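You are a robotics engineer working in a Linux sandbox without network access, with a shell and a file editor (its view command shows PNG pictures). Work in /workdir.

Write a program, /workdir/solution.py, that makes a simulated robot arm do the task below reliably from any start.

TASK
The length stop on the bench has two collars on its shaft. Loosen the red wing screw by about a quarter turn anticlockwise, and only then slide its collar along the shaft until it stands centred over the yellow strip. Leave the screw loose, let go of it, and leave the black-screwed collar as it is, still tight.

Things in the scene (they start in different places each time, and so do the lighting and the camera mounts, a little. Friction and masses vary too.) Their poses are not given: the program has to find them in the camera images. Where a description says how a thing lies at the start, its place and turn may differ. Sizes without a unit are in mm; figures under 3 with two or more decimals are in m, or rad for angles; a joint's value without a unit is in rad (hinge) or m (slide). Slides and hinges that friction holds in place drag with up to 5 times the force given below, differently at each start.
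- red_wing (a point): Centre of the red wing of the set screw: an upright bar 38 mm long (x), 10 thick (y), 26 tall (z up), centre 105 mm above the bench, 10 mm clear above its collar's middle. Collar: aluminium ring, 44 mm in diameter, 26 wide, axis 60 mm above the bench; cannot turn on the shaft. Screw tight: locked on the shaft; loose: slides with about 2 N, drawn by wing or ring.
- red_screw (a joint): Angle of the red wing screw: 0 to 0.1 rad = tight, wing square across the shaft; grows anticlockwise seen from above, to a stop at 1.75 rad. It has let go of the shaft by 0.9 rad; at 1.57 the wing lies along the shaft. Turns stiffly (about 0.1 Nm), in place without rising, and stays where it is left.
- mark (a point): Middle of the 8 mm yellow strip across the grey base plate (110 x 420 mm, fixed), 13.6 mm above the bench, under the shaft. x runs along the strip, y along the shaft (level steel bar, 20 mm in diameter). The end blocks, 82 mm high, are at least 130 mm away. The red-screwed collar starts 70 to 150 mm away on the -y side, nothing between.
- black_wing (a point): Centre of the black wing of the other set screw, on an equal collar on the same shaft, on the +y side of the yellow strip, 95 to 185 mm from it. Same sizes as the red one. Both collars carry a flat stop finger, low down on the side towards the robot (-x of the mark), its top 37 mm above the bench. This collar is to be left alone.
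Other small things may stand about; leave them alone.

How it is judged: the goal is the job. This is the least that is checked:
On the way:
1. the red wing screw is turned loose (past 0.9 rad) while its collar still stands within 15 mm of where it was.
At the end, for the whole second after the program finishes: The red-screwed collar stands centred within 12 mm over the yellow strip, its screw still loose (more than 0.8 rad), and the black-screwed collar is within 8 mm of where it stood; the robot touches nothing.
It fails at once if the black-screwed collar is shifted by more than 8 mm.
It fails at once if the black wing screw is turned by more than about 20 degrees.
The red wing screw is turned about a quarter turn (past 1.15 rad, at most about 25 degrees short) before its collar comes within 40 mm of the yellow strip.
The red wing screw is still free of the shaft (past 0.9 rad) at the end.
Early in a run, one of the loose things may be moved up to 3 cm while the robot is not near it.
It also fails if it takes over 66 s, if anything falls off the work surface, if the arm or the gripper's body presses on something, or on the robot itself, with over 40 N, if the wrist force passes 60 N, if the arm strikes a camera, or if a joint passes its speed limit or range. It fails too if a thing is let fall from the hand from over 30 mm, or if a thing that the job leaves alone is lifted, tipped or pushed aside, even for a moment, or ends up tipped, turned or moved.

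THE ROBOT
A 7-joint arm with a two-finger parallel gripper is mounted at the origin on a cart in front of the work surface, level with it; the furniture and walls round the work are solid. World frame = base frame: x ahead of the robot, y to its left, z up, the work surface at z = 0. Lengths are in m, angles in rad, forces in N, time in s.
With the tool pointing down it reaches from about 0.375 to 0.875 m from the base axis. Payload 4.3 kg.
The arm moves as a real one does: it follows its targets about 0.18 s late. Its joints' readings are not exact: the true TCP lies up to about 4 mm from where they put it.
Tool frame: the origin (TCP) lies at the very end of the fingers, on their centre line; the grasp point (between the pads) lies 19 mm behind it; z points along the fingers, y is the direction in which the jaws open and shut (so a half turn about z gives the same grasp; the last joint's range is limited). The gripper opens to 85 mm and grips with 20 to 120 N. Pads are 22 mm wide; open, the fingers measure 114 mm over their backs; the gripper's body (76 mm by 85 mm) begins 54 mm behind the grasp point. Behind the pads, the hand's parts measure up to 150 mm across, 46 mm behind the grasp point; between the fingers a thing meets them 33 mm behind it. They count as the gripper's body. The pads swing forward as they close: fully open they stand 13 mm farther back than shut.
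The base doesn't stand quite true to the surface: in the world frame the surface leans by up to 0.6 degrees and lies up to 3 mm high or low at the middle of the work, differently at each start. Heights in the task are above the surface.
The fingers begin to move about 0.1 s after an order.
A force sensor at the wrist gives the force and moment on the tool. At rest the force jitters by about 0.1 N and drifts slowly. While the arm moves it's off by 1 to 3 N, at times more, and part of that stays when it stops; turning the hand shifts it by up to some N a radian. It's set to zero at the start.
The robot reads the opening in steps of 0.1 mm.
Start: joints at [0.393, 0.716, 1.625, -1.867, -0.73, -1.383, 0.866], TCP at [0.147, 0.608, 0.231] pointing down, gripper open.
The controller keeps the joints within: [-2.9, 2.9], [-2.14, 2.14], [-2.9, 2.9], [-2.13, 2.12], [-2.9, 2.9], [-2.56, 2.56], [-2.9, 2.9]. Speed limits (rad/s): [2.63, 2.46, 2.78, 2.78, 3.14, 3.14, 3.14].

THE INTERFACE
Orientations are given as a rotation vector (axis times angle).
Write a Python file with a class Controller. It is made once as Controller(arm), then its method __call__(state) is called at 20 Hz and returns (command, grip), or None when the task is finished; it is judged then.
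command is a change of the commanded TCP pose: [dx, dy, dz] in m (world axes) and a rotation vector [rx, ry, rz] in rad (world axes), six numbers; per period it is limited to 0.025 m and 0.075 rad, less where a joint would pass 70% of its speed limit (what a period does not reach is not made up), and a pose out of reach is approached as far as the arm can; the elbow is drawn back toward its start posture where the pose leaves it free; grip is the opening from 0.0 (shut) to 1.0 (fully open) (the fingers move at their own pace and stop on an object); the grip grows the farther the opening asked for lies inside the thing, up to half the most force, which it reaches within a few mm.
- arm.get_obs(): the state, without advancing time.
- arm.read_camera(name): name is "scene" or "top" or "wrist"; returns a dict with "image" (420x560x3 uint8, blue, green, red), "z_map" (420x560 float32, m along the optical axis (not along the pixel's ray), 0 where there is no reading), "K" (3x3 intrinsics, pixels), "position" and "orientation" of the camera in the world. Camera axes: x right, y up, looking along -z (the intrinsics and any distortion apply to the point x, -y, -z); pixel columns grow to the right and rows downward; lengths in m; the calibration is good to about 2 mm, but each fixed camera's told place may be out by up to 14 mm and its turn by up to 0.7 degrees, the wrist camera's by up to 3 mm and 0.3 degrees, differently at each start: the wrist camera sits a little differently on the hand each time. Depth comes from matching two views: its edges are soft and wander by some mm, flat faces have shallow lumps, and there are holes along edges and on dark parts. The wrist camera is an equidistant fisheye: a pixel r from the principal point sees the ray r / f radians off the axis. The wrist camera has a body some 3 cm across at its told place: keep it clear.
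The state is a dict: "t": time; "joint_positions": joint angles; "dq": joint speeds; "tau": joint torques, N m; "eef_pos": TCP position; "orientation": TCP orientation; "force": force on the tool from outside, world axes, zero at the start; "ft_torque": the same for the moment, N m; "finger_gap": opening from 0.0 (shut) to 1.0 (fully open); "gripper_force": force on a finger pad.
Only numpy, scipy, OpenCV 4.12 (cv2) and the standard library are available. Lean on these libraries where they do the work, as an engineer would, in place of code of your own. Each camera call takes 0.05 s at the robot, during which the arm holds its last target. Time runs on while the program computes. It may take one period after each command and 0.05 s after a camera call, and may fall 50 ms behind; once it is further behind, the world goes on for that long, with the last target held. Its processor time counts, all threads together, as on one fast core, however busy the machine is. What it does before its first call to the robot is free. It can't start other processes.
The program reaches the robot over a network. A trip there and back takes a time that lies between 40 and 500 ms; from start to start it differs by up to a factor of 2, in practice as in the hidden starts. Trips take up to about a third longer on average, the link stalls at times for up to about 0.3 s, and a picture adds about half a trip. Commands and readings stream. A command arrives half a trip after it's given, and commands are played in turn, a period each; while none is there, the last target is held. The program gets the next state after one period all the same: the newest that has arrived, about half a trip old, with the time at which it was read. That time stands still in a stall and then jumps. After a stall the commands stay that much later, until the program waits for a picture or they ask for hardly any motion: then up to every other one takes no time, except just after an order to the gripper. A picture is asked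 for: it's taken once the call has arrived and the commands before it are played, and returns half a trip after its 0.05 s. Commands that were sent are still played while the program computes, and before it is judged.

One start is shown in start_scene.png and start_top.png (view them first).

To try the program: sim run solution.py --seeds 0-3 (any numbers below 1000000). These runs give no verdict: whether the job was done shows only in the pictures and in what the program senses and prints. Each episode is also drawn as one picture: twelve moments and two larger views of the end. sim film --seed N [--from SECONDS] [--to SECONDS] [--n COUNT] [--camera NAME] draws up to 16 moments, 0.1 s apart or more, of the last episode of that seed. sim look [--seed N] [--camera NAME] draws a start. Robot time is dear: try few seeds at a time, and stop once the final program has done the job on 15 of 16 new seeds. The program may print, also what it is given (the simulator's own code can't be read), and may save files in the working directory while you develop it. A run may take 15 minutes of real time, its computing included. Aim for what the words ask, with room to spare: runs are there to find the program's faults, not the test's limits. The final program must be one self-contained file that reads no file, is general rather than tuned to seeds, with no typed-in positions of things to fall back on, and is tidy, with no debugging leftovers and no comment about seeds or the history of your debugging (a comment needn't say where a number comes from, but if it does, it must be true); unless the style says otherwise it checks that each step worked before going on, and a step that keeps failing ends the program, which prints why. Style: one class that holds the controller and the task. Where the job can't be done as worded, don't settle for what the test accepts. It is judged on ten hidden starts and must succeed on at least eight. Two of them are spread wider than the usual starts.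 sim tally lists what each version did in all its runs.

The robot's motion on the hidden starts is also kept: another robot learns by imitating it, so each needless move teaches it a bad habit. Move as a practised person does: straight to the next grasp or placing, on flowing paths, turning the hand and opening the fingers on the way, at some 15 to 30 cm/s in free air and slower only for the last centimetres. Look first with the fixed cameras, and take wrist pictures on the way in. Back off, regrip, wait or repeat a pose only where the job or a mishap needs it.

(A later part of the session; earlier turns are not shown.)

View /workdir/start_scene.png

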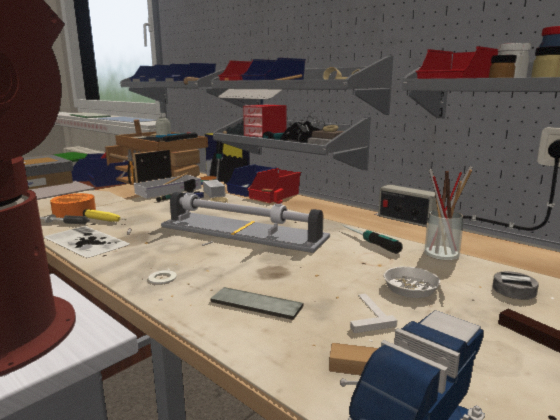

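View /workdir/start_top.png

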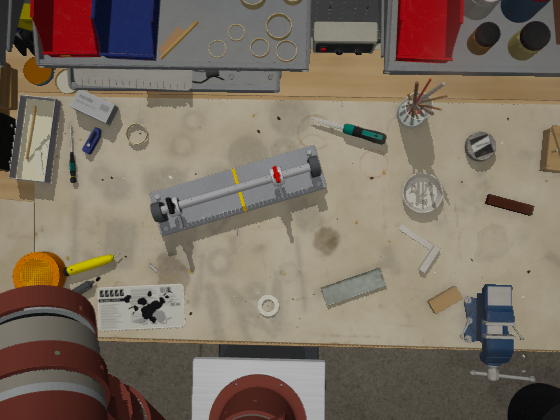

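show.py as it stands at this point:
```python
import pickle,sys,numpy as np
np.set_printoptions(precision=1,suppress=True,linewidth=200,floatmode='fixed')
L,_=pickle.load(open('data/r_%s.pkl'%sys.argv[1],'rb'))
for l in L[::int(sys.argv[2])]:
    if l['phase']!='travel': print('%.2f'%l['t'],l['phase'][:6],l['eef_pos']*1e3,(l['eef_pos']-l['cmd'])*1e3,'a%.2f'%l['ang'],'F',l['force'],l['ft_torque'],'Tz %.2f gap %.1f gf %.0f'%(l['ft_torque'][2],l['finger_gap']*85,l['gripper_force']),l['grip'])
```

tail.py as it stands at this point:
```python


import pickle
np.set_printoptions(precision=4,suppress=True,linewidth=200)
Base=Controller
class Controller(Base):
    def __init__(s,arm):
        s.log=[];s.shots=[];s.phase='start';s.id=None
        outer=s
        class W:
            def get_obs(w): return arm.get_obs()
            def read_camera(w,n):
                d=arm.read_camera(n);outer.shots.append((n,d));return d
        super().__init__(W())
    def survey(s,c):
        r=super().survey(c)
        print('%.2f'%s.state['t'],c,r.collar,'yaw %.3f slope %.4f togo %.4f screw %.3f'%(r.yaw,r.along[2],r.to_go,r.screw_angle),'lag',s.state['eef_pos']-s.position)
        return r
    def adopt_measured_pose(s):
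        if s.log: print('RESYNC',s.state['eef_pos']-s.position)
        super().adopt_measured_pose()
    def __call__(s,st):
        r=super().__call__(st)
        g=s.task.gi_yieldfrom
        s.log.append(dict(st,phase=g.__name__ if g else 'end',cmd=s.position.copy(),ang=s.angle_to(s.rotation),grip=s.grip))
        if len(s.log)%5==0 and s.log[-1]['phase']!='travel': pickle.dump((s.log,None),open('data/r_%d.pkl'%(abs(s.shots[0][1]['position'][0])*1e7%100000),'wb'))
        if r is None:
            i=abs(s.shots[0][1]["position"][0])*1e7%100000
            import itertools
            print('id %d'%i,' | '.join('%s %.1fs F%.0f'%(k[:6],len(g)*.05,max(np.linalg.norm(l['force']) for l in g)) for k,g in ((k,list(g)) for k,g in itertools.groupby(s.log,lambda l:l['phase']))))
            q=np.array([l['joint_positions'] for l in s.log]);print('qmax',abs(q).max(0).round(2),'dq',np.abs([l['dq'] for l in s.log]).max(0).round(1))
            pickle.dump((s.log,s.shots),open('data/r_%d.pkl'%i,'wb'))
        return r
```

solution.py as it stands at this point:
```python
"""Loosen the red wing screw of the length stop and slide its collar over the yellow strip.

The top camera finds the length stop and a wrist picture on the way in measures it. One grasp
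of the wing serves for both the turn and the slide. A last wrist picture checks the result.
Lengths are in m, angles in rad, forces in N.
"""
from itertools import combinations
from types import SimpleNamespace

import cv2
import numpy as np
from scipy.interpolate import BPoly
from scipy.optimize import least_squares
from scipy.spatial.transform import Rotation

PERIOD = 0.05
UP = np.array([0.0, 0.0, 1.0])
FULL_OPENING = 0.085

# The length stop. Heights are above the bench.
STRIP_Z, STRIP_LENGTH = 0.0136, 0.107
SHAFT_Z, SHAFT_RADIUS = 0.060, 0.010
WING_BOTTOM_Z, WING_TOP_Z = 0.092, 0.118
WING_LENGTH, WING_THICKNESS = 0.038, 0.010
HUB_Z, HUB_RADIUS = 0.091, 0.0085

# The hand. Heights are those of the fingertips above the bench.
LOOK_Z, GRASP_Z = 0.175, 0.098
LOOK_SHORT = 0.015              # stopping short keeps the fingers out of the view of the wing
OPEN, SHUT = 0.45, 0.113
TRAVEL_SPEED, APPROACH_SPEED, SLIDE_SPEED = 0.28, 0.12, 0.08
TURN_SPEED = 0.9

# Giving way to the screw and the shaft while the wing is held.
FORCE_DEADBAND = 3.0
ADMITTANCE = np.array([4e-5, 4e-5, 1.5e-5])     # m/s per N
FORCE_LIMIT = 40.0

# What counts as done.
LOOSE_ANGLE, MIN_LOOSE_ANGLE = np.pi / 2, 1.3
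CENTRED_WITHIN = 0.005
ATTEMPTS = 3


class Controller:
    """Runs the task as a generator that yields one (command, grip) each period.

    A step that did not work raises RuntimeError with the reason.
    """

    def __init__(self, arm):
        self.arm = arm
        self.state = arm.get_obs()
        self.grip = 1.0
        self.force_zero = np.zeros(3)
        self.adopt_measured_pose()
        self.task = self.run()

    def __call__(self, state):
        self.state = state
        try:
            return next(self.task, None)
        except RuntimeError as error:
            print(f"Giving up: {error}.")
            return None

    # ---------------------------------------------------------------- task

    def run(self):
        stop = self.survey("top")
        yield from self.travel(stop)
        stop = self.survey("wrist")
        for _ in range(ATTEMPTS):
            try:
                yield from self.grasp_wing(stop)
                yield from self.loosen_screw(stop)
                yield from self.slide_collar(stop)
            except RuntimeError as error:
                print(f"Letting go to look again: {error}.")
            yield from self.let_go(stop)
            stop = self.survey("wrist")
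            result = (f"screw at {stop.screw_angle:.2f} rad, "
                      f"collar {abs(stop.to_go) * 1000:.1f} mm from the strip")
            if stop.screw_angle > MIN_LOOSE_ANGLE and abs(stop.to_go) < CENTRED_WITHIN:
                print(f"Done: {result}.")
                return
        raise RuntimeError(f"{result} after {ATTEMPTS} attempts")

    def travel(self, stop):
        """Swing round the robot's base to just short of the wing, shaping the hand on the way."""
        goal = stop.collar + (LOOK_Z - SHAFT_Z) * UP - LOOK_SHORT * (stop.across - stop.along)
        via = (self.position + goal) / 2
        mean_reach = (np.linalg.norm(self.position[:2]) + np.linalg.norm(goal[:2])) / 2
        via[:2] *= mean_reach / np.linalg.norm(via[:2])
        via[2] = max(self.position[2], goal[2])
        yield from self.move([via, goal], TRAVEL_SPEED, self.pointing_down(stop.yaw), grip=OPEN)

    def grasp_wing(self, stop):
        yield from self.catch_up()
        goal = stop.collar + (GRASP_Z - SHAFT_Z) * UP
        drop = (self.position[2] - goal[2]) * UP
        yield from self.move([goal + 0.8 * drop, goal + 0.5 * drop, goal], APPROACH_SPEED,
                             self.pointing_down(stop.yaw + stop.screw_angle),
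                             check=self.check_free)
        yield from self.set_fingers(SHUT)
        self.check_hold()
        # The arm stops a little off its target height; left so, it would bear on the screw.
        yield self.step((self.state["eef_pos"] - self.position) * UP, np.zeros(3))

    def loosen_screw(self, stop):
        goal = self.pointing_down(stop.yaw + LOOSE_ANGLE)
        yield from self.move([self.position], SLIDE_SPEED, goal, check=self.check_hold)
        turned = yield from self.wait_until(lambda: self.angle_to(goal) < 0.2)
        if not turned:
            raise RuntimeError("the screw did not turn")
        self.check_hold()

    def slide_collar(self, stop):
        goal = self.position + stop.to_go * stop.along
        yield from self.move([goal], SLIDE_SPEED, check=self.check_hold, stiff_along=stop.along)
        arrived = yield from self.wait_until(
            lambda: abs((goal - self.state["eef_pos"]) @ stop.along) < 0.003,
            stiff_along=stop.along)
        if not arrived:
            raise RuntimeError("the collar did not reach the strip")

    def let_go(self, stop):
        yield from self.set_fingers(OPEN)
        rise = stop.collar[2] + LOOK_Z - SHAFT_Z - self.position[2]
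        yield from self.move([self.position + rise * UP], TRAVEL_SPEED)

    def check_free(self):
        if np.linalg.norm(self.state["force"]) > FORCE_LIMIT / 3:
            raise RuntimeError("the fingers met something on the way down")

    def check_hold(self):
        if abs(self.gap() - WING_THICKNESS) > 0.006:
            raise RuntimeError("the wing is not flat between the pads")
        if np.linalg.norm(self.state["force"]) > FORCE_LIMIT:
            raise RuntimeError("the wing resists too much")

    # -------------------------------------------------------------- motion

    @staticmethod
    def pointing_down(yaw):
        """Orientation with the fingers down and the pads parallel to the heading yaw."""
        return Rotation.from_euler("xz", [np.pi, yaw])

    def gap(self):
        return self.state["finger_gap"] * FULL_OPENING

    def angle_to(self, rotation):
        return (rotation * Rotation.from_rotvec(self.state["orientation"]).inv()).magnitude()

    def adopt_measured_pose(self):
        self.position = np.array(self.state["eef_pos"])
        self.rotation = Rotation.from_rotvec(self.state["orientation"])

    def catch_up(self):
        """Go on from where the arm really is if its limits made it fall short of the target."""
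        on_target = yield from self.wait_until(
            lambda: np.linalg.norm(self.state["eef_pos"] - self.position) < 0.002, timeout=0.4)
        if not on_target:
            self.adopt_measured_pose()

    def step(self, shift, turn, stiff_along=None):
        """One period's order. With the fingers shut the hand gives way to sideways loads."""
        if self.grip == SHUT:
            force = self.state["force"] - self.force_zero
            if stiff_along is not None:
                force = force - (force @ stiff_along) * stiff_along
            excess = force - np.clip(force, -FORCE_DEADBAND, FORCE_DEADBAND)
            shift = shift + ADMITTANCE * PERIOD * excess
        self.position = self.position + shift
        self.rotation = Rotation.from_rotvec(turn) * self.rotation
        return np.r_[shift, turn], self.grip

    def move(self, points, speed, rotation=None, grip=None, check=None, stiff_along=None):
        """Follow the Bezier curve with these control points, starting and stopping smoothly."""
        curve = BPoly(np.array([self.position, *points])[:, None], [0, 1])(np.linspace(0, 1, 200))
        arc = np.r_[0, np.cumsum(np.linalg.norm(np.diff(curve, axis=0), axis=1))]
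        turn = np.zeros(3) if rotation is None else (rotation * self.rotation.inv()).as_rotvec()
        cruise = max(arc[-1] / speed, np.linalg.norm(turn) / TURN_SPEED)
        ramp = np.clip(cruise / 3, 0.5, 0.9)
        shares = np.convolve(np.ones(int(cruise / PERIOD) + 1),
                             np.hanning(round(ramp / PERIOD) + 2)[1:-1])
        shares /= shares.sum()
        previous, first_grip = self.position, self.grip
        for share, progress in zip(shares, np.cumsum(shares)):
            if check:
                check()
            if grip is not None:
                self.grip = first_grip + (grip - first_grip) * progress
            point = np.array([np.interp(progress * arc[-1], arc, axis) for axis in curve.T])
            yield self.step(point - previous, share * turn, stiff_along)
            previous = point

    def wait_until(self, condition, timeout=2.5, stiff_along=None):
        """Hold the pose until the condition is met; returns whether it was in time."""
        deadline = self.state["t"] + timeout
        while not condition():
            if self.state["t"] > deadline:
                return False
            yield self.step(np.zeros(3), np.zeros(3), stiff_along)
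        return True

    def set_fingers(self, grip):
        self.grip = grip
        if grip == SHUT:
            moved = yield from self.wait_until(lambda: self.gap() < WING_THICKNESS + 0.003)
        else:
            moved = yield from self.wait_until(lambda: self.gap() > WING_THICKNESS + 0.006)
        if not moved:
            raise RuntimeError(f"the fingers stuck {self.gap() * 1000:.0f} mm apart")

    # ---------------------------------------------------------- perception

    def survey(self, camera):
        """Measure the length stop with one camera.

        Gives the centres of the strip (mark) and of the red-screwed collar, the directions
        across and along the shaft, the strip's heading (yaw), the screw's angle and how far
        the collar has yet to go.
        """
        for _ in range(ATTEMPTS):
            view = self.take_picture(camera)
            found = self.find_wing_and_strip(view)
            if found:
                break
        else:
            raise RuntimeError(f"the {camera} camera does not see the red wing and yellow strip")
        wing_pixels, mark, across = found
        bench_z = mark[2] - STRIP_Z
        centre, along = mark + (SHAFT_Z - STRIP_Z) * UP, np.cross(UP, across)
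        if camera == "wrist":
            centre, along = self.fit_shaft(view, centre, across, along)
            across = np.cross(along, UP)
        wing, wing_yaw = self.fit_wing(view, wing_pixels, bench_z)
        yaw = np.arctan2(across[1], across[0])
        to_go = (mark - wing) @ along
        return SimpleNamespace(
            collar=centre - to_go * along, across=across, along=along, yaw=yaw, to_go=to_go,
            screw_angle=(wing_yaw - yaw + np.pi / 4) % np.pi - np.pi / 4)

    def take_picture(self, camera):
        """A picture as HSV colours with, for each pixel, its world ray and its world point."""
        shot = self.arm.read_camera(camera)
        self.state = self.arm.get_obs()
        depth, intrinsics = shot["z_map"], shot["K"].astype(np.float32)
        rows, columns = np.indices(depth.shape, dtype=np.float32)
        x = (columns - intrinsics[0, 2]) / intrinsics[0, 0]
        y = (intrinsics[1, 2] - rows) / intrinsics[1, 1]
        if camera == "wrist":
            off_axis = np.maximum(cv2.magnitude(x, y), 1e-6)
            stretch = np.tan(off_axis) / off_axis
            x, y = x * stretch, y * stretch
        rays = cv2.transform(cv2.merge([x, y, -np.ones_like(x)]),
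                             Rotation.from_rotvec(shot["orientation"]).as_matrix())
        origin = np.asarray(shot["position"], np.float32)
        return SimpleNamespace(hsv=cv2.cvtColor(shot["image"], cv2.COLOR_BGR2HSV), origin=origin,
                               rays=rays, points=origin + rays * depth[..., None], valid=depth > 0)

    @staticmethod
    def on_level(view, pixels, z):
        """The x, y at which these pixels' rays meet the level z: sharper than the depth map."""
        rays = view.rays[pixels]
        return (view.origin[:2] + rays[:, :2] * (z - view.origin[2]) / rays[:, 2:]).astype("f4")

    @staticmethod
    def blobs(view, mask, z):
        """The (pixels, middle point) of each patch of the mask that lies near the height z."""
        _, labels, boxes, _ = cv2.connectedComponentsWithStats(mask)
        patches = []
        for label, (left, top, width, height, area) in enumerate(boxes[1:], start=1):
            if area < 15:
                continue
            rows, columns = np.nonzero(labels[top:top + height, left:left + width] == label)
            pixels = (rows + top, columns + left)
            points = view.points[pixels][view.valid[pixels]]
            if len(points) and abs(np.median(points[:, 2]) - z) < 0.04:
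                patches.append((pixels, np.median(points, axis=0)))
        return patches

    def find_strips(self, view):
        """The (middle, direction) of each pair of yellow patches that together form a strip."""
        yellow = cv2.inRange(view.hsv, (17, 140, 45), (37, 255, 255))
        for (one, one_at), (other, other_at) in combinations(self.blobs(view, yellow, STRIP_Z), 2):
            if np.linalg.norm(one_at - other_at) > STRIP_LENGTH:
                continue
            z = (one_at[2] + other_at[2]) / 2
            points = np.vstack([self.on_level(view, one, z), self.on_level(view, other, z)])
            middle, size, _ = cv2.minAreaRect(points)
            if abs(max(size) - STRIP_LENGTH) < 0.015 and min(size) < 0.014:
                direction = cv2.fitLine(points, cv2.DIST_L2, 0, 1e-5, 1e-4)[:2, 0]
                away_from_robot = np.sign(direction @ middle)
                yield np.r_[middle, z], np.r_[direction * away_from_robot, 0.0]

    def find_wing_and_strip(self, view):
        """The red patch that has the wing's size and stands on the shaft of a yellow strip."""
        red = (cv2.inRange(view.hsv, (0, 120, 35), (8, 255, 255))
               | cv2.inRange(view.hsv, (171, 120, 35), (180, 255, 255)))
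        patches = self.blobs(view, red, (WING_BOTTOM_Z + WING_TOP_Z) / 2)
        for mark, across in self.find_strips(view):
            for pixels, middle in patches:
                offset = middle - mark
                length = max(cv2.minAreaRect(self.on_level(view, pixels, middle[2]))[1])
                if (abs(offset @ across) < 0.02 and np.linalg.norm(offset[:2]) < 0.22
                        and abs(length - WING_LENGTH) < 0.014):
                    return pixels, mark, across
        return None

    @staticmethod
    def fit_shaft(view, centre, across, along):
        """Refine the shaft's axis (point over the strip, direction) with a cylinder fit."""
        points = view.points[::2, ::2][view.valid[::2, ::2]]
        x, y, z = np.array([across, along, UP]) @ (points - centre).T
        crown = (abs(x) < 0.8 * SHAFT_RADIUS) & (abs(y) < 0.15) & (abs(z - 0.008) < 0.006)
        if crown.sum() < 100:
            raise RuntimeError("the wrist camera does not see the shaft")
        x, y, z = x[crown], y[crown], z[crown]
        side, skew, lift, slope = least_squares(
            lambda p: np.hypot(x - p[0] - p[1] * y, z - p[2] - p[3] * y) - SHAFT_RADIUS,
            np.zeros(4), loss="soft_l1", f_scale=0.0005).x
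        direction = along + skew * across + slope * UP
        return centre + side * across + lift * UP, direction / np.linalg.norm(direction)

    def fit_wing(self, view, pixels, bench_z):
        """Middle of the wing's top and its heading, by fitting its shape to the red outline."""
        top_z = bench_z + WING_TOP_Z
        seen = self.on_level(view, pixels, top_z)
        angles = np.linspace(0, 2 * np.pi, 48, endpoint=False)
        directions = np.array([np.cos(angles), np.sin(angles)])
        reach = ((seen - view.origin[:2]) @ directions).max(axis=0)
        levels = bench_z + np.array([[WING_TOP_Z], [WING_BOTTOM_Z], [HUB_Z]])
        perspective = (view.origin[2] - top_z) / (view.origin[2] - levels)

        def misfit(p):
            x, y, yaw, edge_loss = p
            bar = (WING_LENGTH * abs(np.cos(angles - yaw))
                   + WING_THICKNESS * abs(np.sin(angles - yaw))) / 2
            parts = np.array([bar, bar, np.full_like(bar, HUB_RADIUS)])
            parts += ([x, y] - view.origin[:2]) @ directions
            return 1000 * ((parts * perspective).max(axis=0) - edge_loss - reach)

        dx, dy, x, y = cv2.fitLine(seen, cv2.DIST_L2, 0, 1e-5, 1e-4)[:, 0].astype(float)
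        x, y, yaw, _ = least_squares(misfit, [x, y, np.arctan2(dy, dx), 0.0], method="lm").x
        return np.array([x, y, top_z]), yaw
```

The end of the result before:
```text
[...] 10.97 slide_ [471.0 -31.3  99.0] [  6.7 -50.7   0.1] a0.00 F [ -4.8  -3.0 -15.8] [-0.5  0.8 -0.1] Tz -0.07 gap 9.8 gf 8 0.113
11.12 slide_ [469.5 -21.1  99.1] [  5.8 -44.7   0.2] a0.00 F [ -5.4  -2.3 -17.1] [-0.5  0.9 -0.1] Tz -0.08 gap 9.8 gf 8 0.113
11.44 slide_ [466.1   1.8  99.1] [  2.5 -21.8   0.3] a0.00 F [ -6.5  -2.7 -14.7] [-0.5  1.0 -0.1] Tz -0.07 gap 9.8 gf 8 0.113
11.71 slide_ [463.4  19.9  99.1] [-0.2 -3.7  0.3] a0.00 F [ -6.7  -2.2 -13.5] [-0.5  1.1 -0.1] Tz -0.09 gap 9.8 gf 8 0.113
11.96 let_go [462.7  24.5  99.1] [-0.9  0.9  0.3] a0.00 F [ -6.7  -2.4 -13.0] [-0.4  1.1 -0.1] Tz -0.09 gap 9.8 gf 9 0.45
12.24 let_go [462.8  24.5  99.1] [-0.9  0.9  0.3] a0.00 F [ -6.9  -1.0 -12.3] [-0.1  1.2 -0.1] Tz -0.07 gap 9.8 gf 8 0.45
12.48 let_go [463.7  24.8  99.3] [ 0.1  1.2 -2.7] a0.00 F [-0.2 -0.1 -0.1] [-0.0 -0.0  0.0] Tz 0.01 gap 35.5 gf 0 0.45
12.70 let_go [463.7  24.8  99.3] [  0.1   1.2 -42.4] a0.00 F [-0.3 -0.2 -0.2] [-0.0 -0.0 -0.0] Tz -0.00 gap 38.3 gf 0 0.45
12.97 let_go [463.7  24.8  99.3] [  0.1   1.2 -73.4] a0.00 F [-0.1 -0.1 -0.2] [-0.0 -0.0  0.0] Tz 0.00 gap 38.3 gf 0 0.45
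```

```bash
cd /workdir; python3 - <<'E'
import pickle,numpy as np
np.set_printoptions(precision=3,suppress=True,linewidth=200,floatmode='fixed')
for i,yaw in ((92920,.107),(19571,.145)):
    L,_=pickle.load(open('data/r_%s.pkl'%i,'rb'));a=np.array([np.cos(yaw),np.sin(yaw),0])
    for l in [l for l in L if l['phase'][:5] in('loose','slide','let_g')][::5]: print('%.2f'%l['t'],l['phase'][:5],l['joint_positions'],'lat %.1f cmd %.1f F %.1f'%(l['eef_pos']@a*1e3,l['cmd']@a*1e3,l['force']@a))
E
```

```text
6.79 loose [-0.703  0.665  1.209 -2.098 -0.794 -0.945  0.771] lat 574.9 cmd 574.3 F -0.2
7.08 loose [-0.703  0.665  1.209 -2.098 -0.795 -0.945  0.771] lat 575.0 cmd 574.3 F -1.8
7.38 loose [-0.703  0.665  1.209 -2.098 -0.795 -0.945  0.771] lat 575.0 cmd 574.3 F -1.9
7.62 loose [-0.703  0.665  1.209 -2.098 -0.795 -0.945  0.767] lat 575.0 cmd 574.3 F -1.5
7.83 loose [-0.704  0.666  1.212 -2.099 -0.795 -0.945  0.725] lat 575.1 cmd 574.3 F -4.2
8.12 loose [-0.722  0.678  1.243 -2.106 -0.811 -0.961  0.544] lat 575.0 cmd 574.3 F -0.5
8.37 loose [-0.739  0.690  1.271 -2.111 -0.824 -0.976  0.344] lat 575.1 cmd 574.3 F -1.9
8.62 loose [-0.751  0.700  1.293 -2.114 -0.834 -0.988  0.137] lat 575.2 cmd 574.3 F -0.8
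8.88 loose [-0.760  0.708  1.309 -2.117 -0.843 -0.998 -0.088] lat 575.3 cmd 574.3 F 0.8
9.07 loose [-0.765  0.713  1.318 -2.118 -0.847 -1.003 -0.244] lat 575.5 cmd 574.3 F 2.6
9.23 loose [-0.769  0.716  1.325 -2.119 -0.850 -1.007 -0.386] lat 575.6 cmd 574.3 F 4.2
9.60 slide [-0.773  0.721  1.333 -2.121 -0.855 -1.013 -0.615] lat 575.8 cmd 574.3 F 5.5
9.84 slide [-0.774  0.721  1.334 -2.121 -0.855 -1.013 -0.642] lat 575.8 cmd 574.3 F 5.5
10.12 slide [-0.774  0.721  1.334 -2.121 -0.855 -1.013 -0.644] lat 575.8 cmd 574.4 F 5.5
10.38 slide [-0.772  0.721  1.334 -2.121 -0.855 -1.013 -0.641] lat 575.8 cmd 574.5 F 4.5
10.58 slide [-0.752  0.721  1.334 -2.121 -0.855 -1.014 -0.624] lat 575.9 cmd 574.5 F 0.1
10.82 slide [-0.717  0.720  1.334 -2.121 -0.854 -1.015 -0.594] lat 575.2 cmd 574.6 F 9.7
11.04 slide [-0.687  0.720  1.334 -2.121 -0.854 -1.015 -0.565] lat 574.7 cmd 574.7 F 17.1
11.38 slide [-0.639  0.720  1.334 -2.118 -0.854 -1.017 -0.523] lat 573.7 cmd 575.0 F 27.7
11.62 let_g [-0.607  0.721  1.331 -2.113 -0.854 -1.020 -0.495] lat 573.2 cmd 575.1 F 31.4
11.88 let_g [-0.573  0.725  1.330 -2.105 -0.854 -1.026 -0.467] lat 573.0 cmd 575.1 F 30.4
12.09 let_g [-0.542  0.729  1.327 -2.096 -0.854 -1.031 -0.443] lat 572.8 cmd 575.1 F 29.9
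12.37 let_g [-0.526  0.732  1.327 -2.092 -0.854 -1.038 -0.433] lat 571.5 cmd 575.1 F -0.1
12.61 let_g [-0.526  0.734  1.325 -2.086 -0.853 -1.039 -0.432] lat 574.1 cmd 575.1 F -0.1
12.78 let_g [-0.526  0.735  1.325 -2.085 -0.854 -1.039 -0.432] lat 574.1 cmd 575.1 F -0.0
6.99 loose [-0.262  0.491  0.233 -2.050 -0.188 -0.619 -0.114] lat 463.7 cmd 462.7 F 0.5
7.23 loose [-0.262  0.491  0.232 -2.050 -0.189 -0.617 -0.114] lat 463.6 cmd 462.7 F 2.2
7.46 loose [-0.262  0.491  0.232 -2.050 -0.189 -0.617 -0.114] lat 463.6 cmd 462.7 F 2.1
7.74 loose [-0.262  0.491  0.232 -2.050 -0.189 -0.617 -0.122] lat 463.7 cmd 462.7 F 1.8
7.97 loose [-0.274  0.488  0.250 -2.057 -0.205 -0.618 -0.204] lat 463.7 cmd 462.7 F 0.6
8.23 loose [-0.310  0.480  0.296 -2.074 -0.236 -0.618 -0.381] lat 463.5 cmd 462.7 F 0.8
8.49 loose [-0.343  0.474  0.337 -2.088 -0.264 -0.618 -0.578] lat 463.4 cmd 462.7 F -1.9
8.71 loose [-0.364  0.470  0.364 -2.098 -0.282 -0.618 -0.751] lat 463.3 cmd 462.7 F -6.5
8.98 loose [-0.384  0.466  0.389 -2.107 -0.297 -0.618 -0.977] lat 463.1 cmd 462.6 F -12.1
9.19 loose [-0.394  0.465  0.402 -2.112 -0.305 -0.619 -1.152] lat 462.7 cmd 462.5 F -13.8
9.46 slide [-0.402  0.463  0.412 -2.115 -0.312 -0.620 -1.366] lat 462.3 cmd 462.4 F -16.2
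9.68 slide [-0.405  0.463  0.416 -2.117 -0.314 -0.620 -1.461] lat 462.1 cmd 462.3 F -16.0
9.97 slide [-0.405  0.463  0.416 -2.117 -0.314 -0.620 -1.481] lat 462.0 cmd 462.2 F -14.8
10.11 slide [-0.404  0.463  0.416 -2.117 -0.314 -0.620 -1.481] lat 462.0 cmd 462.2 F -15.5
10.43 slide [-0.347  0.460  0.381 -2.117 -0.291 -0.616 -1.477] lat 461.4 cmd 462.2 F -3.1
10.73 slide [-0.265  0.456  0.337 -2.119 -0.258 -0.607 -1.461] lat 461.6 cmd 462.2 F -4.4
10.97 slide [-0.201  0.454  0.305 -2.119 -0.235 -0.601 -1.444] lat 461.6 cmd 462.2 F -5.2
11.12 slide [-0.167  0.454  0.290 -2.119 -0.225 -0.598 -1.433] lat 461.5 cmd 462.2 F -5.7
11.44 slide [-0.096  0.454  0.262 -2.120 -0.205 -0.593 -1.403] lat 461.5 cmd 462.2 F -6.8
11.71 slide [-0.044  0.454  0.247 -2.120 -0.193 -0.590 -1.377] lat 461.4 cmd 462.2 F -7.0
11.96 let_g [-0.031  0.454  0.243 -2.120 -0.190 -0.590 -1.369] lat 461.4 cmd 462.2 F -6.9
12.24 let_g [-0.031  0.454  0.243 -2.120 -0.190 -0.589 -1.369] lat 461.4 cmd 462.2 F -7.0
12.48 let_g [-0.031  0.453  0.243 -2.120 -0.190 -0.587 -1.369] lat 462.4 cmd 462.2 F -0.2
12.70 let_g [-0.031  0.453  0.243 -2.120 -0.190 -0.587 -1.369] lat 462.4 cmd 462.2 F -0.3
12.97 let_g [-0.031  0.453  0.243 -2.120 -0.190 -0.587 -1.369] lat 462.4 cmd 462.2 F -0.1
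```

```bash
cd /workdir; python3 - <<'E'
s=open('solution.py').read()
def rep(a,b):
    global s
    assert s.count(a)==1,a
    s=s.replace(a,b)
rep("from itertools import","from collections import deque\nfrom itertools import")
rep("0.28, 0.12, 0.08","0.28, 0.12, 0.055")
rep("TURN_SPEED = 0.9","TURN_SPEED = 0.8")
rep("ADMITTANCE = np.array([4e-5, 4e-5, 1.5e-5])     # m/s per N\n","STIFFNESS = np.array([12e3, 12e3, 50e3])    # N/m, of arm and fingers together\nFEEDBACK_PERIODS = 16           # time allowed for a move to show in the force readings\n")
rep("FORCE_LIMIT = 40.0","FORCE_LIMIT = 45.0")
rep("        self.force_zero = np.zeros(3)\n","        self.recent_give = deque(maxlen=FEEDBACK_PERIODS)\n")
a=s.index("    def step(self");b=s.index("        self.position = self.position + shift")
s=s[:a]+'''    def give_way(self, stiff_along):
        """A shift that eases the load on the wing, less the shifts the readings do not yet show."""
        force = self.state["force"]
        if stiff_along is not None:
            force = force - (force @ stiff_along) * stiff_along
        excess = force - np.clip(force, -FORCE_DEADBAND, FORCE_DEADBAND)
        give = 0.3 * (excess / STIFFNESS - sum(self.recent_give))
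        self.recent_give.append(give)
        return give

    def step(self, shift, turn, stiff_along=None):
        """One period's order. With the fingers shut the hand gives way to what it holds."""
        if self.grip == SHUT:
            shift = shift + self.give_way(stiff_along)
        else:
            self.recent_give.clear()
'''+s[b:]
rep("self.angle_to(goal) < 0.2","self.angle_to(goal) < 0.35")
a=s.index("        arrived = yield from");b=s.index("\n    def let_go")
s=s[:a]+'''        for _ in range(ARM_LAG_PERIODS):
            yield self.step(np.zeros(3), np.zeros(3), stop.along)
'''+s[b:]
rep("PERIOD = 0.05\n","PERIOD = 0.05\nARM_LAG_PERIODS = 4\n")
rep("def wait_until(self, condition, timeout=2.5, stiff_along=None)","def wait_until(self, condition, timeout=2.5)")
rep("yield self.step(np.zeros(3), np.zeros(3), stiff_along)","yield self.step(np.zeros(3), np.zeros(3))")
open('solution.py','w').write(s)
s=open('tail.py').read()
rep("            pickle.dump((s.log,s.shots)","""            S=[l for l in s.log if l['phase']=='slide_collar'][18:];T=[l for l in s.log if l['phase']=='loosen_screw']
            if S: print('drag %.1f gf0 %.1f gfslide %.1f gap %.1f Tz %.2f'%(np.median([l['force']@s.al for l in S]),T[4]['gripper_force'],min(l['gripper_force'] for l in S),T[4]['finger_gap']*85,T[-1]['ft_torque'][2]))
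            pickle.dump((s.log,s.shots)""")
rep("        r=super().survey(c)\n","        r=super().survey(c);s.al=r.along\n")
open('tail.py','w').write(s)
E
cat solution.py tail.py > dev.py; sim run dev.py --seeds 2-7 | grep -v "drawn\|printed"
```

```text
seed 2: ran (18.43 s)
  peaks (forces smoothed over 0.04 s; joint_speed as a share of its limit): {'wrist_N': 35.14, 'joint_speed': 0.24}
    0.51 top [0.584  0.0407 0.0735] yaw 0.115 slope 0.0000 togo 0.1417 screw 0.049 lag [ 0. -0.  0.]
    4.68 wrist [0.5734 0.0392 0.059 ] yaw 0.105 slope 0.0099 togo 0.1412 screw 0.080 lag [-0.0002  0.0017  0.0008]
    Giving up: the wrist camera does not see the red wing and yellow strip.
    id 92920 travel 3.4s F3 | grasp_ 2.1s F2 | loosen 2.6s F11 | slide_ 3.6s F36 | let_go 1.6s F16 | end 0.1s F0
    qmax [0.79 0.74 1.69 2.12 0.86 1.38 0.9 ] dq [0.6 0.2 0.3 0.2 0.3 0.2 0.8]
    drag -1.8 gf0 11.2 gfslide 16.6 gap 9.9 Tz -0.38
seed 3: ran (16.07 s)
  peaks (forces smoothed over 0.04 s; joint_speed as a share of its limit): {'wrist_N': 29.36, 'joint_speed': 0.62}
    0.46 top [ 0.4765 -0.1007  0.0601] yaw 0.150 slope 0.0000 togo 0.1147 screw 0.090 lag [0.0001 0.     0.0003]
    4.83 wrist [ 0.4808 -0.09    0.0587] yaw 0.142 slope 0.0032 togo 0.1147 screw 0.069 lag [-0.0003  0.002   0.0006]
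    14.56 wrist [0.4646 0.0235 0.0588] yaw 0.147 slope 0.0014 togo 0.0025 screw 1.574 lag [-0.0008 -0.     -0.0003]
    Done: screw at 1.57 rad, collar 2.5 mm from the strip.
    id 19571 travel 3.7s F3 | grasp_ 2.1s F1 | loosen 2.5s F30 | slide_ 3.0s F29 | let_go 1.5s F9 | end 0.1s F1
    qmax [0.4  0.72 1.74 2.12 0.73 1.38 1.48] dq [0.7 1.  1.7 0.4 1.  0.9 1.1]
    drag -2.0 gf0 9.7 gfslide 8.1 gap 9.8 Tz -0.19
seed 4: ran (16.66 s)
  peaks (forces smoothed over 0.04 s; joint_speed as a share of its limit): {'wrist_N': 22.51, 'joint_speed': 0.47}
    0.48 top [ 0.5153 -0.1544  0.0517] yaw -0.348 slope -0.0000 togo 0.1128 screw 0.077 lag [0.0001 0.     0.0003]
    5.33 wrist [ 0.5315 -0.1611  0.0614] yaw -0.341 slope 0.0000 togo 0.1132 screw 0.075 lag [0.001  0.0015 0.0009]
    15.14 wrist [ 0.5676 -0.0553  0.0609] yaw -0.343 slope -0.0004 togo 0.0047 screw 1.584 lag [-0.     -0.0001  0.    ]
    Done: screw at 1.58 rad, collar 4.7 mm from the strip.
    id 5493 travel 3.9s F4 | grasp_ 2.2s F3 | loosen 2.5s F23 | slide_ 3.0s F18 | let_go 1.5s F10 | end 0.1s F1
    qmax [0.88 0.72 1.71 2.12 0.73 1.38 0.95] dq [0.7 0.8 1.3 0.3 0.7 0.7 0.7]
    drag -1.7 gf0 10.6 gfslide 9.3 gap 9.8 Tz -0.15
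seed 5: ran (16.03 s)
  peaks (forces smoothed over 0.04 s; joint_speed as a share of its limit): {'wrist_N': 19.27, 'joint_speed': 0.69}
    0.56 top [ 0.436  -0.0247  0.056 ] yaw -0.243 slope -0.0000 togo 0.1060 screw 0.096 lag [0.0001 0.     0.0003]
    4.61 wrist [ 0.443  -0.0266  0.0573] yaw -0.244 slope 0.0109 togo 0.1062 screw 0.086 lag [-0.0013  0.0031  0.0005]
    14.50 wrist [0.4681 0.0794 0.058 ] yaw -0.243 slope 0.0122 togo 0.0021 screw 1.566 lag [-0.0007  0.0016  0.0002]
    Done: screw at 1.57 rad, collar 2.1 mm from the strip.
    id 95615 travel 3.2s F3 | grasp_ 2.5s F5 | loosen 2.5s F15 | slide_ 2.8s F20 | let_go 1.4s F11 | end 0.1s F1
    qmax [0.39 0.72 1.71 2.12 0.73 1.38 1.2 ] dq [0.7 1.  1.9 0.4 1.  0.8 0.9]
    drag -1.8 gf0 11.4 gfslide 8.4 gap 9.9 Tz -0.14
seed 6: ran (15.2 s)
  peaks (forces smoothed over 0.04 s; joint_speed as a share of its limit): {'wrist_N': 23.99, 'joint_speed': 0.23}
    0.39 top [ 0.6089 -0.0535  0.0717] yaw -0.096 slope -0.0000 togo 0.0785 screw 0.090 lag [0.0001 0.     0.0002]
    4.95 wrist [ 0.6141 -0.048   0.063 ] yaw -0.106 slope 0.0084 togo 0.0799 screw 0.109 lag [-0.0002  0.0016  0.0007]
    13.71 wrist [0.6228 0.0324 0.0628] yaw -0.106 slope 0.0046 togo 0.0010 screw 1.574 lag [-0.0002 -0.0005 -0.0002]
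    Done: screw at 1.57 rad, collar 1.0 mm from the strip.
    id 37532 travel 3.8s F3 | grasp_ 2.1s F3 | loosen 2.4s F11 | slide_ 2.1s F25 | let_go 1.3s F14 | end 0.1s F1
    qmax [0.97 0.91 1.69 2.11 0.98 1.38 0.91] dq [0.6 0.3 0.3 0.2 0.3 0.2 0.7]
    drag -1.9 gf0 11.8 gfslide 15.2 gap 9.9 Tz -0.31
seed 7: ran (16.16 s, 0.05 s of it while the program computed)
  peaks (forces smoothed over 0.04 s; joint_speed as a share of its limit): {'wrist_N': 25.74, 'joint_speed': 0.6}
    0.62 top [ 0.467  -0.2111  0.0639] yaw 0.160 slope 0.0000 togo 0.0915 screw 0.049 lag [0.0001 0.     0.0003]
    5.43 wrist [ 0.4658 -0.2119  0.0597] yaw 0.150 slope 0.0031 togo 0.0920 screw 0.080 lag [-0.0006  0.0011  0.0005]
    14.59 wrist [ 0.4529 -0.1189  0.0602] yaw 0.152 slope 0.0027 togo -0.0011 screw 1.560 lag [-0.0011  0.0001 -0.0003]
    Done: screw at 1.56 rad, collar 1.1 mm from the strip.
    id 12886 travel 4.0s F8 | grasp_ 2.1s F2 | loosen 2.5s F25 | slide_ 2.4s F26 | let_go 1.5s F18 | end 0.1s F1
    qmax [0.76 0.72 1.75 2.12 0.73 1.38 1.67] dq [0.7 1.1 1.7 0.4 1.  0.9 1.2]
    drag -1.6 gf0 12.9 gfslide 11.2 gap 9.9 Tz -0.23
6 run
```

```bash
cd /workdir; python3 - <<'E'
import pickle,numpy as np,cv2,solution as S
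class A:
    def get_obs(s): return dict(eef_pos=np.zeros(3),orientation=np.zeros(3))
    def read_camera(s,n): return s.d
a=A();c=S.Controller(a);o=[]
for i in (92920,19571,5493,37532):
    _,sh=pickle.load(open('data/r_%s.pkl'%i,'rb'));a.d=sh[2][1];v=c.take_picture('wrist')
    y=cv2.inRange(v.hsv,(17,140,45),(37,255,255));r=cv2.inRange(v.hsv,(0,120,35),(8,255,255))|cv2.inRange(v.hsv,(171,120,35),(180,255,255))
    print(i,list(c.find_strips(v)),[(m,cv2.minAreaRect(c.on_level(v,p,m[2]))[1]) for p,m in c.blobs(v,r,.105)+c.blobs(v,y,.0136)])
    o.append(np.vstack([a.d['image'][130:290,180:360],np.dstack([0*y,y,r|y])[130:290,180:360]]))
cv2.imwrite('a.png',cv2.resize(np.hstack(o),None,fx=2.5,fy=2.5))
E
python3 show.py 92920 4|grep slide;python3 show.py 19571 4|grep loosen
```

View /workdir/a.png

```text
92920 [] [(array([0.560565  , 0.18387473, 0.11743078], dtype=float32), (0.042310573160648346, 0.013799932785332203)), (array([0.59867465, 0.18437782, 0.01368435], dtype=float32), (0.0303973238915205, 0.00680132070556283))]
19571 [(array([0.46477193, 0.02610401, 0.01285389]), array([0.99206311, 0.12574112, 0.        ]))] [(array([0.46441528, 0.02583991, 0.11642526], dtype=float32), (0.013401445001363754, 0.040688592940568924)), (array([0.42652142, 0.02174538, 0.01240146], dtype=float32), (0.035947561264038086, 0.0049157822504639626)), (array([0.50160474, 0.03167884, 0.01330632], dtype=float32), (0.0381394699215889, 0.006825682241469622))]
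5493 [(array([ 0.56896621, -0.05080508,  0.01485179]), array([ 0.94306701, -0.33260274,  0.        ]))] [(array([ 0.5698504 , -0.05353604,  0.11859477], dtype=float32), (0.04119643568992615, 0.013465739786624908)), (array([ 0.7930764 , -0.37283623,  0.12497341], dtype=float32), (0.0059690698981285095, 0.16597361862659454)), (array([ 0.7395818, -0.3525173,  0.1258933], dtype=float32), (0.005428696516901255, 0.035764362663030624)), (array([ 0.5345175 , -0.03831859,  0.0150951 ], dtype=float32), (0.006909260991960764, 0.0389450341463089)), (array([ 0.6021191 , -0.06226267,  0.01460849], dtype=float32), (0.006860974710434675, 0.04296450689435005))]
37532 [(array([0.62252116, 0.03352157, 0.01702021]), array([ 0.99177009, -0.12803166,  0.        ]))] [(array([0.6242713 , 0.03496829, 0.12067215], dtype=float32), (0.041443027555942535, 0.014027883298695087)), (array([0.5841378 , 0.03979479, 0.0178299 ], dtype=float32), (0.0035691172815859318, 0.028461584821343422)), (array([0.6604024 , 0.02935708, 0.01621053], dtype=float32), (0.006859060376882553, 0.03347039595246315))]
9.58 slide_ [574.5  42.0  98.5] [1.0 2.7 0.0] a0.15 F [ 5.4 -1.3 -6.5] [-0.0 -1.0 -0.4] Tz -0.38 gap 9.9 gf 17 0.113
9.75 slide_ [574.5  42.0  98.5] [1.3 0.5 0.0] a0.06 F [ 5.7 -0.9 -6.3] [ 0.1 -1.1 -0.4] Tz -0.37 gap 9.9 gf 17 0.113
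9.94 slide_ [574.6  42.0  98.5] [ 2.0 -5.9 -0.0] a0.01 F [ 5.4 -0.7 -6.7] [ 0.1 -1.1 -0.4] Tz -0.37 gap 9.9 gf 17 0.113
10.18 slide_ [574.6  42.0  98.5] [  3.0 -15.9  -0.1] a0.01 F [ 5.7  0.0 -6.4] [ 0.1 -1.2 -0.4] Tz -0.38 gap 9.9 gf 17 0.113
10.38 slide_ [574.6  42.0  98.5] [  4.1 -26.7  -0.2] a0.01 F [ 5.7  0.1 -6.0] [ 0.1 -1.2 -0.4] Tz -0.37 gap 9.9 gf 17 0.113
10.55 slide_ [574.5  43.4  98.5] [  5.1 -36.3  -0.3] a0.01 F [ 4.6 -1.3 -5.5] [-0.1 -0.9 -0.4] Tz -0.36 gap 9.9 gf 17 0.113
10.73 slide_ [573.6  50.7  98.5] [  5.4 -39.6  -0.4] a0.00 F [ 5.0 -1.4 -2.6] [-0.1 -1.0 -0.4] Tz -0.37 gap 9.9 gf 17 0.113
10.93 slide_ [572.4  61.4  98.5] [  5.3 -39.7  -0.5] a0.00 F [ 3.9 -1.7  2.2] [-0.1 -0.8 -0.4] Tz -0.37 gap 9.9 gf 17 0.113
11.09 slide_ [571.2  70.3  98.5] [  5.1 -41.6  -0.7] a0.00 F [ 6.3 -1.1  5.1] [-0.0 -1.4 -0.4] Tz -0.37 gap 9.9 gf 18 0.113
11.38 slide_ [569.1  85.9  98.5] [  3.8 -36.9  -0.8] a0.00 F [11.9 -1.6 10.2] [ 0.1 -2.4 -0.4] Tz -0.37 gap 9.9 gf 19 0.113
11.57 slide_ [567.5  96.1  98.6] [  2.9 -37.5  -1.0] a0.01 F [20.0  0.1 14.7] [ 0.3 -3.9 -0.4] Tz -0.37 gap 9.9 gf 20 0.113
11.78 slide_ [566.1 105.7  98.7] [  2.0 -38.6  -1.0] a0.01 F [24.4  0.8 13.4] [ 0.4 -4.8 -0.4] Tz -0.36 gap 9.9 gf 21 0.113
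11.96 slide_ [564.9 115.3  99.2] [  1.8 -39.8  -0.4] a0.01 F [23.5  1.0 -9.2] [ 0.3 -4.5 -0.3] Tz -0.30 gap 9.9 gf 19 0.113
12.14 slide_ [563.6 125.3  99.6] [  1.4 -40.5   0.2] a0.01 F [ 23.5   1.2 -27.3] [ 0.2 -4.4 -0.3] Tz -0.29 gap 9.9 gf 18 0.113
12.37 slide_ [562.4 136.6  99.6] [  0.9 -37.8   0.1] a0.01 F [ 18.7   0.8 -22.8] [ 0.1 -3.6 -0.3] Tz -0.29 gap 9.9 gf 18 0.113
12.56 slide_ [561.3 146.6  99.6] [  0.1 -32.0  -0.0] a0.01 F [ 16.4  -0.3 -19.2] [ 0.0 -3.1 -0.3] Tz -0.29 gap 9.9 gf 18 0.113
12.68 slide_ [560.6 153.0  99.6] [ -0.9 -26.4  -0.1] a0.01 F [ 15.7  -0.1 -15.9] [ 0.0 -3.0 -0.3] Tz -0.29 gap 9.9 gf 18 0.113
12.88 slide_ [559.3 164.3  99.6] [ -2.3 -15.1   0.0] a0.01 F [14.8  0.6 -9.1] [-0.0 -2.8 -0.3] Tz -0.29 gap 9.9 gf 18 0.113
7.04 loosen [481.6 -89.6  97.8] [ 0.9  0.5 -0.1] a0.00 F [1.8 1.3 8.4] [ 0.4 -0.4 -0.1] Tz -0.12 gap 9.8 gf 10 0.113
7.23 loosen [481.7 -89.8  97.8] [ 0.9  0.2 -0.2] a0.04 F [2.0 1.3 9.7] [ 0.3 -0.4 -0.1] Tz -0.13 gap 9.8 gf 10 0.113
7.41 loosen [481.7 -89.8  97.8] [ 0.9  0.2 -0.2] a0.16 F [2.1 1.5 9.6] [ 0.3 -0.4 -0.1] Tz -0.14 gap 9.8 gf 10 0.113
7.61 loosen [481.7 -89.8  97.8] [ 0.9  0.2 -0.2] a0.32 F [2.1 1.5 9.7] [ 0.4 -0.4 -0.1] Tz -0.13 gap 9.8 gf 10 0.113
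7.83 loosen [481.7 -90.1  97.8] [ 0.9 -0.0 -0.2] a0.46 F [ 3.1  1.2 10.0] [ 0.4 -0.6 -0.1] Tz -0.15 gap 9.8 gf 10 0.113
8.03 loosen [481.7 -89.5  97.7] [ 0.9  0.5 -0.4] a0.53 F [ 1.2 -1.5 13.0] [-0.3 -0.4 -0.1] Tz -0.14 gap 9.8 gf 10 0.113
8.23 loosen [481.5 -89.2  97.7] [ 0.7  0.8 -0.4] a0.55 F [ 1.2  0.7 11.8] [ 0.1 -0.4 -0.1] Tz -0.14 gap 9.8 gf 10 0.113
8.44 loosen [481.4 -89.0  97.7] [ 0.6  1.0 -0.5] a0.54 F [ 0.2  1.2 13.8] [ 0.2 -0.0 -0.2] Tz -0.16 gap 9.8 gf 11 0.113
8.64 loosen [481.3 -89.0  97.6] [ 0.6  1.1 -0.6] a0.54 F [-3.4  3.3 15.3] [ 0.5  0.6 -0.2] Tz -0.16 gap 9.8 gf 11 0.113
8.81 loosen [481.2 -88.8  97.6] [ 0.6  1.2 -0.7] a0.57 F [-6.6  3.8 17.9] [ 0.8  1.2 -0.2] Tz -0.17 gap 9.8 gf 12 0.113
9.00 loosen [481.1 -88.6  97.6] [ 0.7  1.3 -0.9] a0.56 F [-10.0   5.2  21.5] [ 1.0  2.1 -0.2] Tz -0.18 gap 9.8 gf 12 0.113
9.19 loosen [480.8 -88.5  97.5] [ 0.7  1.2 -1.1] a0.49 F [-11.9   7.3  24.2] [ 1.4  2.3 -0.2] Tz -0.19 gap 9.8 gf 13 0.113
9.41 loosen [480.5 -88.4  97.5] [ 0.6  1.2 -1.1] a0.33 F [-14.8   7.7  24.7] [ 1.4  2.7 -0.2] Tz -0.19 gap 9.8 gf 13 0.113
```

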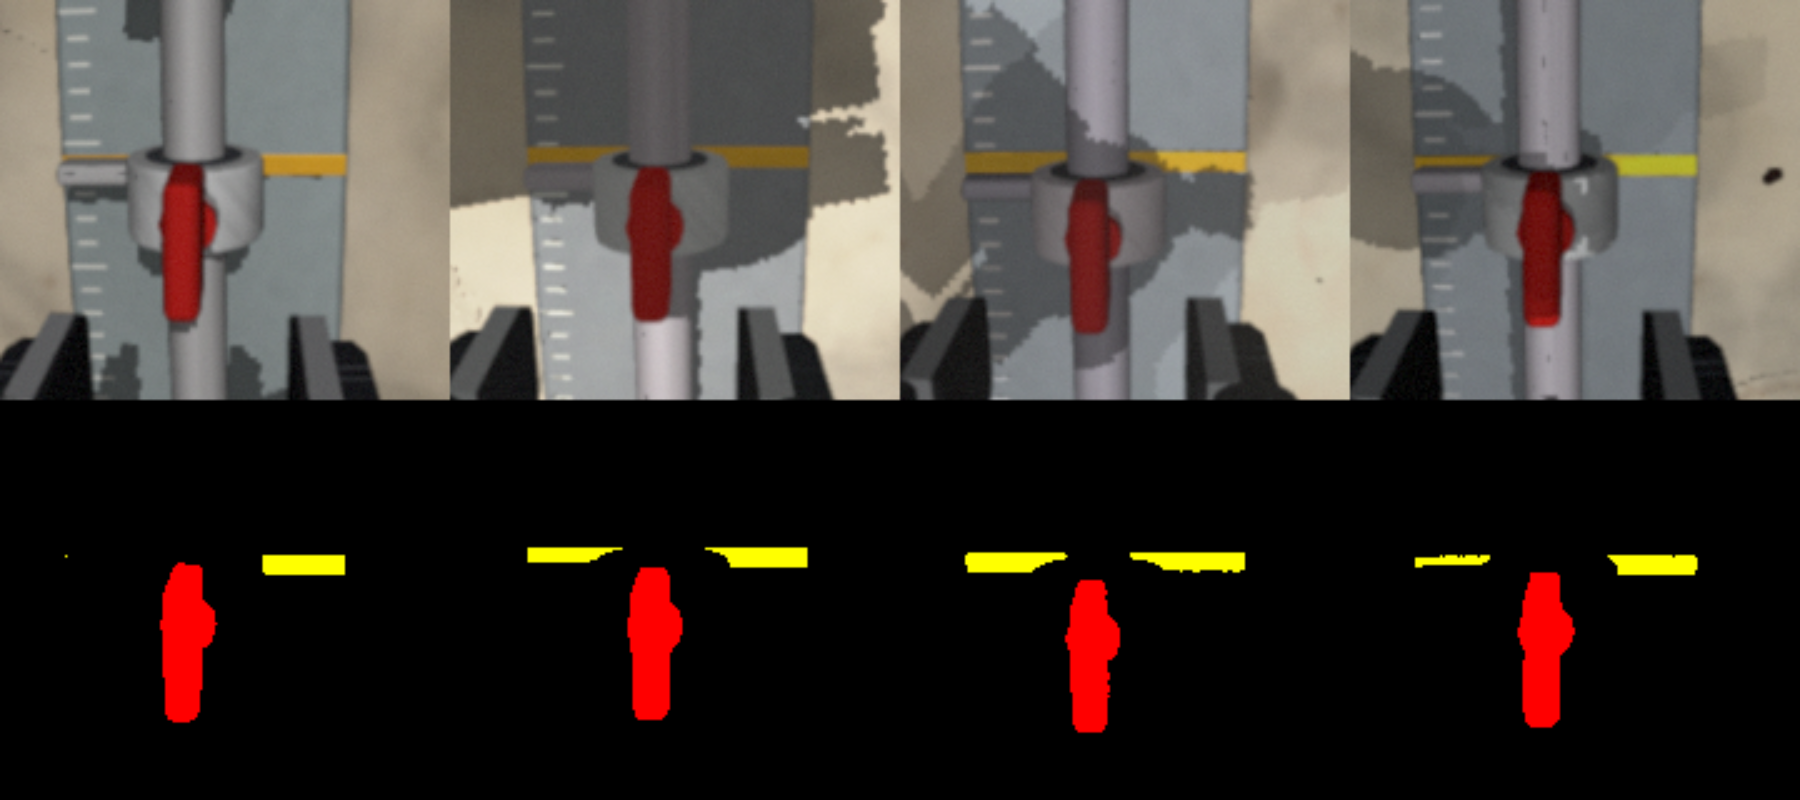

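```bash
cd /workdir; python3 - <<'E'
s=open('solution.py').read()
def rep(a,b):
    global s
    assert s.count(a)==1,a
    s=s.replace(a,b)
rep('''            stop = self.survey("wrist")
''','''            stop = self.survey("wrist", earlier=stop)
''')
rep("def survey(self, camera):","def survey(self, camera, earlier=None):")
rep('''        the collar has yet to go.
''','''        the collar has yet to go. An earlier survey helps to find a partly hidden strip.
''')
rep('''            found = self.find_wing_and_strip(view)
''','''            yellow = self.blobs(view, cv2.inRange(view.hsv, (16, 140, 45), (38, 255, 255)), STRIP_Z)
            strips = (self.find_strip_again(view, yellow, earlier) if earlier
                      else self.find_strips(view, yellow))
            found = self.find_wing(view, strips)
''')
rep('''            collar=centre - to_go * along, across=across, along=along, yaw=yaw, to_go=to_go,
            screw_angle''','''            mark=mark, collar=centre - to_go * along, across=across, along=along, yaw=yaw,
            to_go=to_go, screw_angle''')
rep("def find_strips(self, view):","def find_strips(self, view, yellow):")
rep('''        yellow = cv2.inRange(view.hsv, (17, 140, 45), (37, 255, 255))
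''','')
rep("combinations(self.blobs(view, yellow, STRIP_Z), 2)","combinations(yellow, 2)")
rep('''    def find_wing_and_strip(self, view):
''','''    def find_strip_again(self, view, yellow, earlier):
        """The strip from its far half alone, as the collar's stop finger may hide the near half."""
        for pixels, middle in yellow:
            offset = np.r_[self.on_level(view, pixels, middle[2]).mean(axis=0), middle[2]]
            offset -= earlier.mark
            outward = offset @ earlier.across
            offset -= outward * earlier.across
            if 0 < outward < STRIP_LENGTH / 2 and np.linalg.norm(offset) < 0.015:
                yield earlier.mark + offset, earlier.across

    def find_wing(self, view, strips):
''')
rep("in self.find_strips(view):","in strips:")
rep("stands on the shaft of a yellow strip.","stands on a strip's shaft, with that strip.")
rep('''        if abs(self.gap() - WING_THICKNESS) > 0.006:
            raise RuntimeError("the wing is not flat between the pads")
''','''        if not self.holds_wing():
            raise RuntimeError("the wing is not flat between the pads")
''')
rep('''    def check_free(self):
''','''    def holds_wing(self):
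        return self.state["gripper_force"] > 2.0 and abs(self.gap() - WING_THICKNESS) < 0.003

    def check_free(self):
''')
rep('''        yield from self.set_fingers(SHUT)
''','''        self.grip = HOLD
        yield from self.wait_until(self.holds_wing)
''')
rep('''        yield from self.set_fingers(OPEN)
''','''        self.grip = OPEN
        opened = yield from self.wait_until(lambda: self.gap() > WING_THICKNESS + 0.003)
        if not opened:
            raise RuntimeError("the fingers did not open")
''')
a=s.index("    def set_fingers");b=s.index("    # ---------------------------------------------------------- perception")
s=s[:a]+s[b:]
rep("OPEN, SHUT = 0.45, 0.113\n","OPEN = 0.038 / FULL_OPENING\n# A light hold: the arm is stiff, so the pads should slip before the load on the wing grows large.\nHOLD = (WING_THICKNESS - 0.0004) / FULL_OPENING\n")
rep("self.grip == SHUT","self.grip == HOLD")
rep("With the fingers shut the hand gives way to what it holds.","While the hand holds the wing it gives way to it.")
rep("CENTRED_WITHIN = 0.005","CENTRED_WITHIN = 0.006")
open('solution.py','w').write(s)
s=open('tail.py').read()
rep("def survey(s,c):","def survey(s,c,earlier=None):");rep("survey(c);","survey(c,earlier);")
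open('tail.py','w').write(s)
E
cat > off2.py <<'E'
import pickle,glob,numpy as np,solution as S
class A:
    def get_obs(s): return dict(eef_pos=np.zeros(3),orientation=np.zeros(3))
    def read_camera(s,n): return s.d
a=A();c=S.Controller(a)
for f in glob.glob('data/r_*'):
    _,sh=pickle.load(open(f,'rb'));a.d=sh[1][1];e=c.survey('wrist');a.d=sh[2][1];r=c.survey('wrist',e);print(f,r.to_go.round(4),r.screw_angle.round(3),(r.mark-e.mark).round(4))
E
python3 off2.py
for i in $(seq 10 59); do sim look --seed $i --camera top; done | tail -2; ls pics | tail -3
```

```text
data/r_12886.pkl -0.0011 1.561 [ 0.     -0.      0.0008]
data/r_92920.pkl -0.0021 1.551 [-0.      0.0004 -0.0004]
data/r_19571.pkl 0.0025 1.577 [-0.0004  0.0027  0.0005]
data/r_95615.pkl 0.0022 1.568 [ 0.0011  0.0046 -0.0002]
data/r_37532.pkl 0.0011 1.577 [ 0.0002  0.0018 -0.001 ]
data/r_5493.pkl 0.0053 1.583 [ 0.0012  0.0035 -0.0008]
picture: /workdir/pics/look_49.png
picture: /workdir/pics/look_50.png
look_7.png
look_8.png
look_9.png
```

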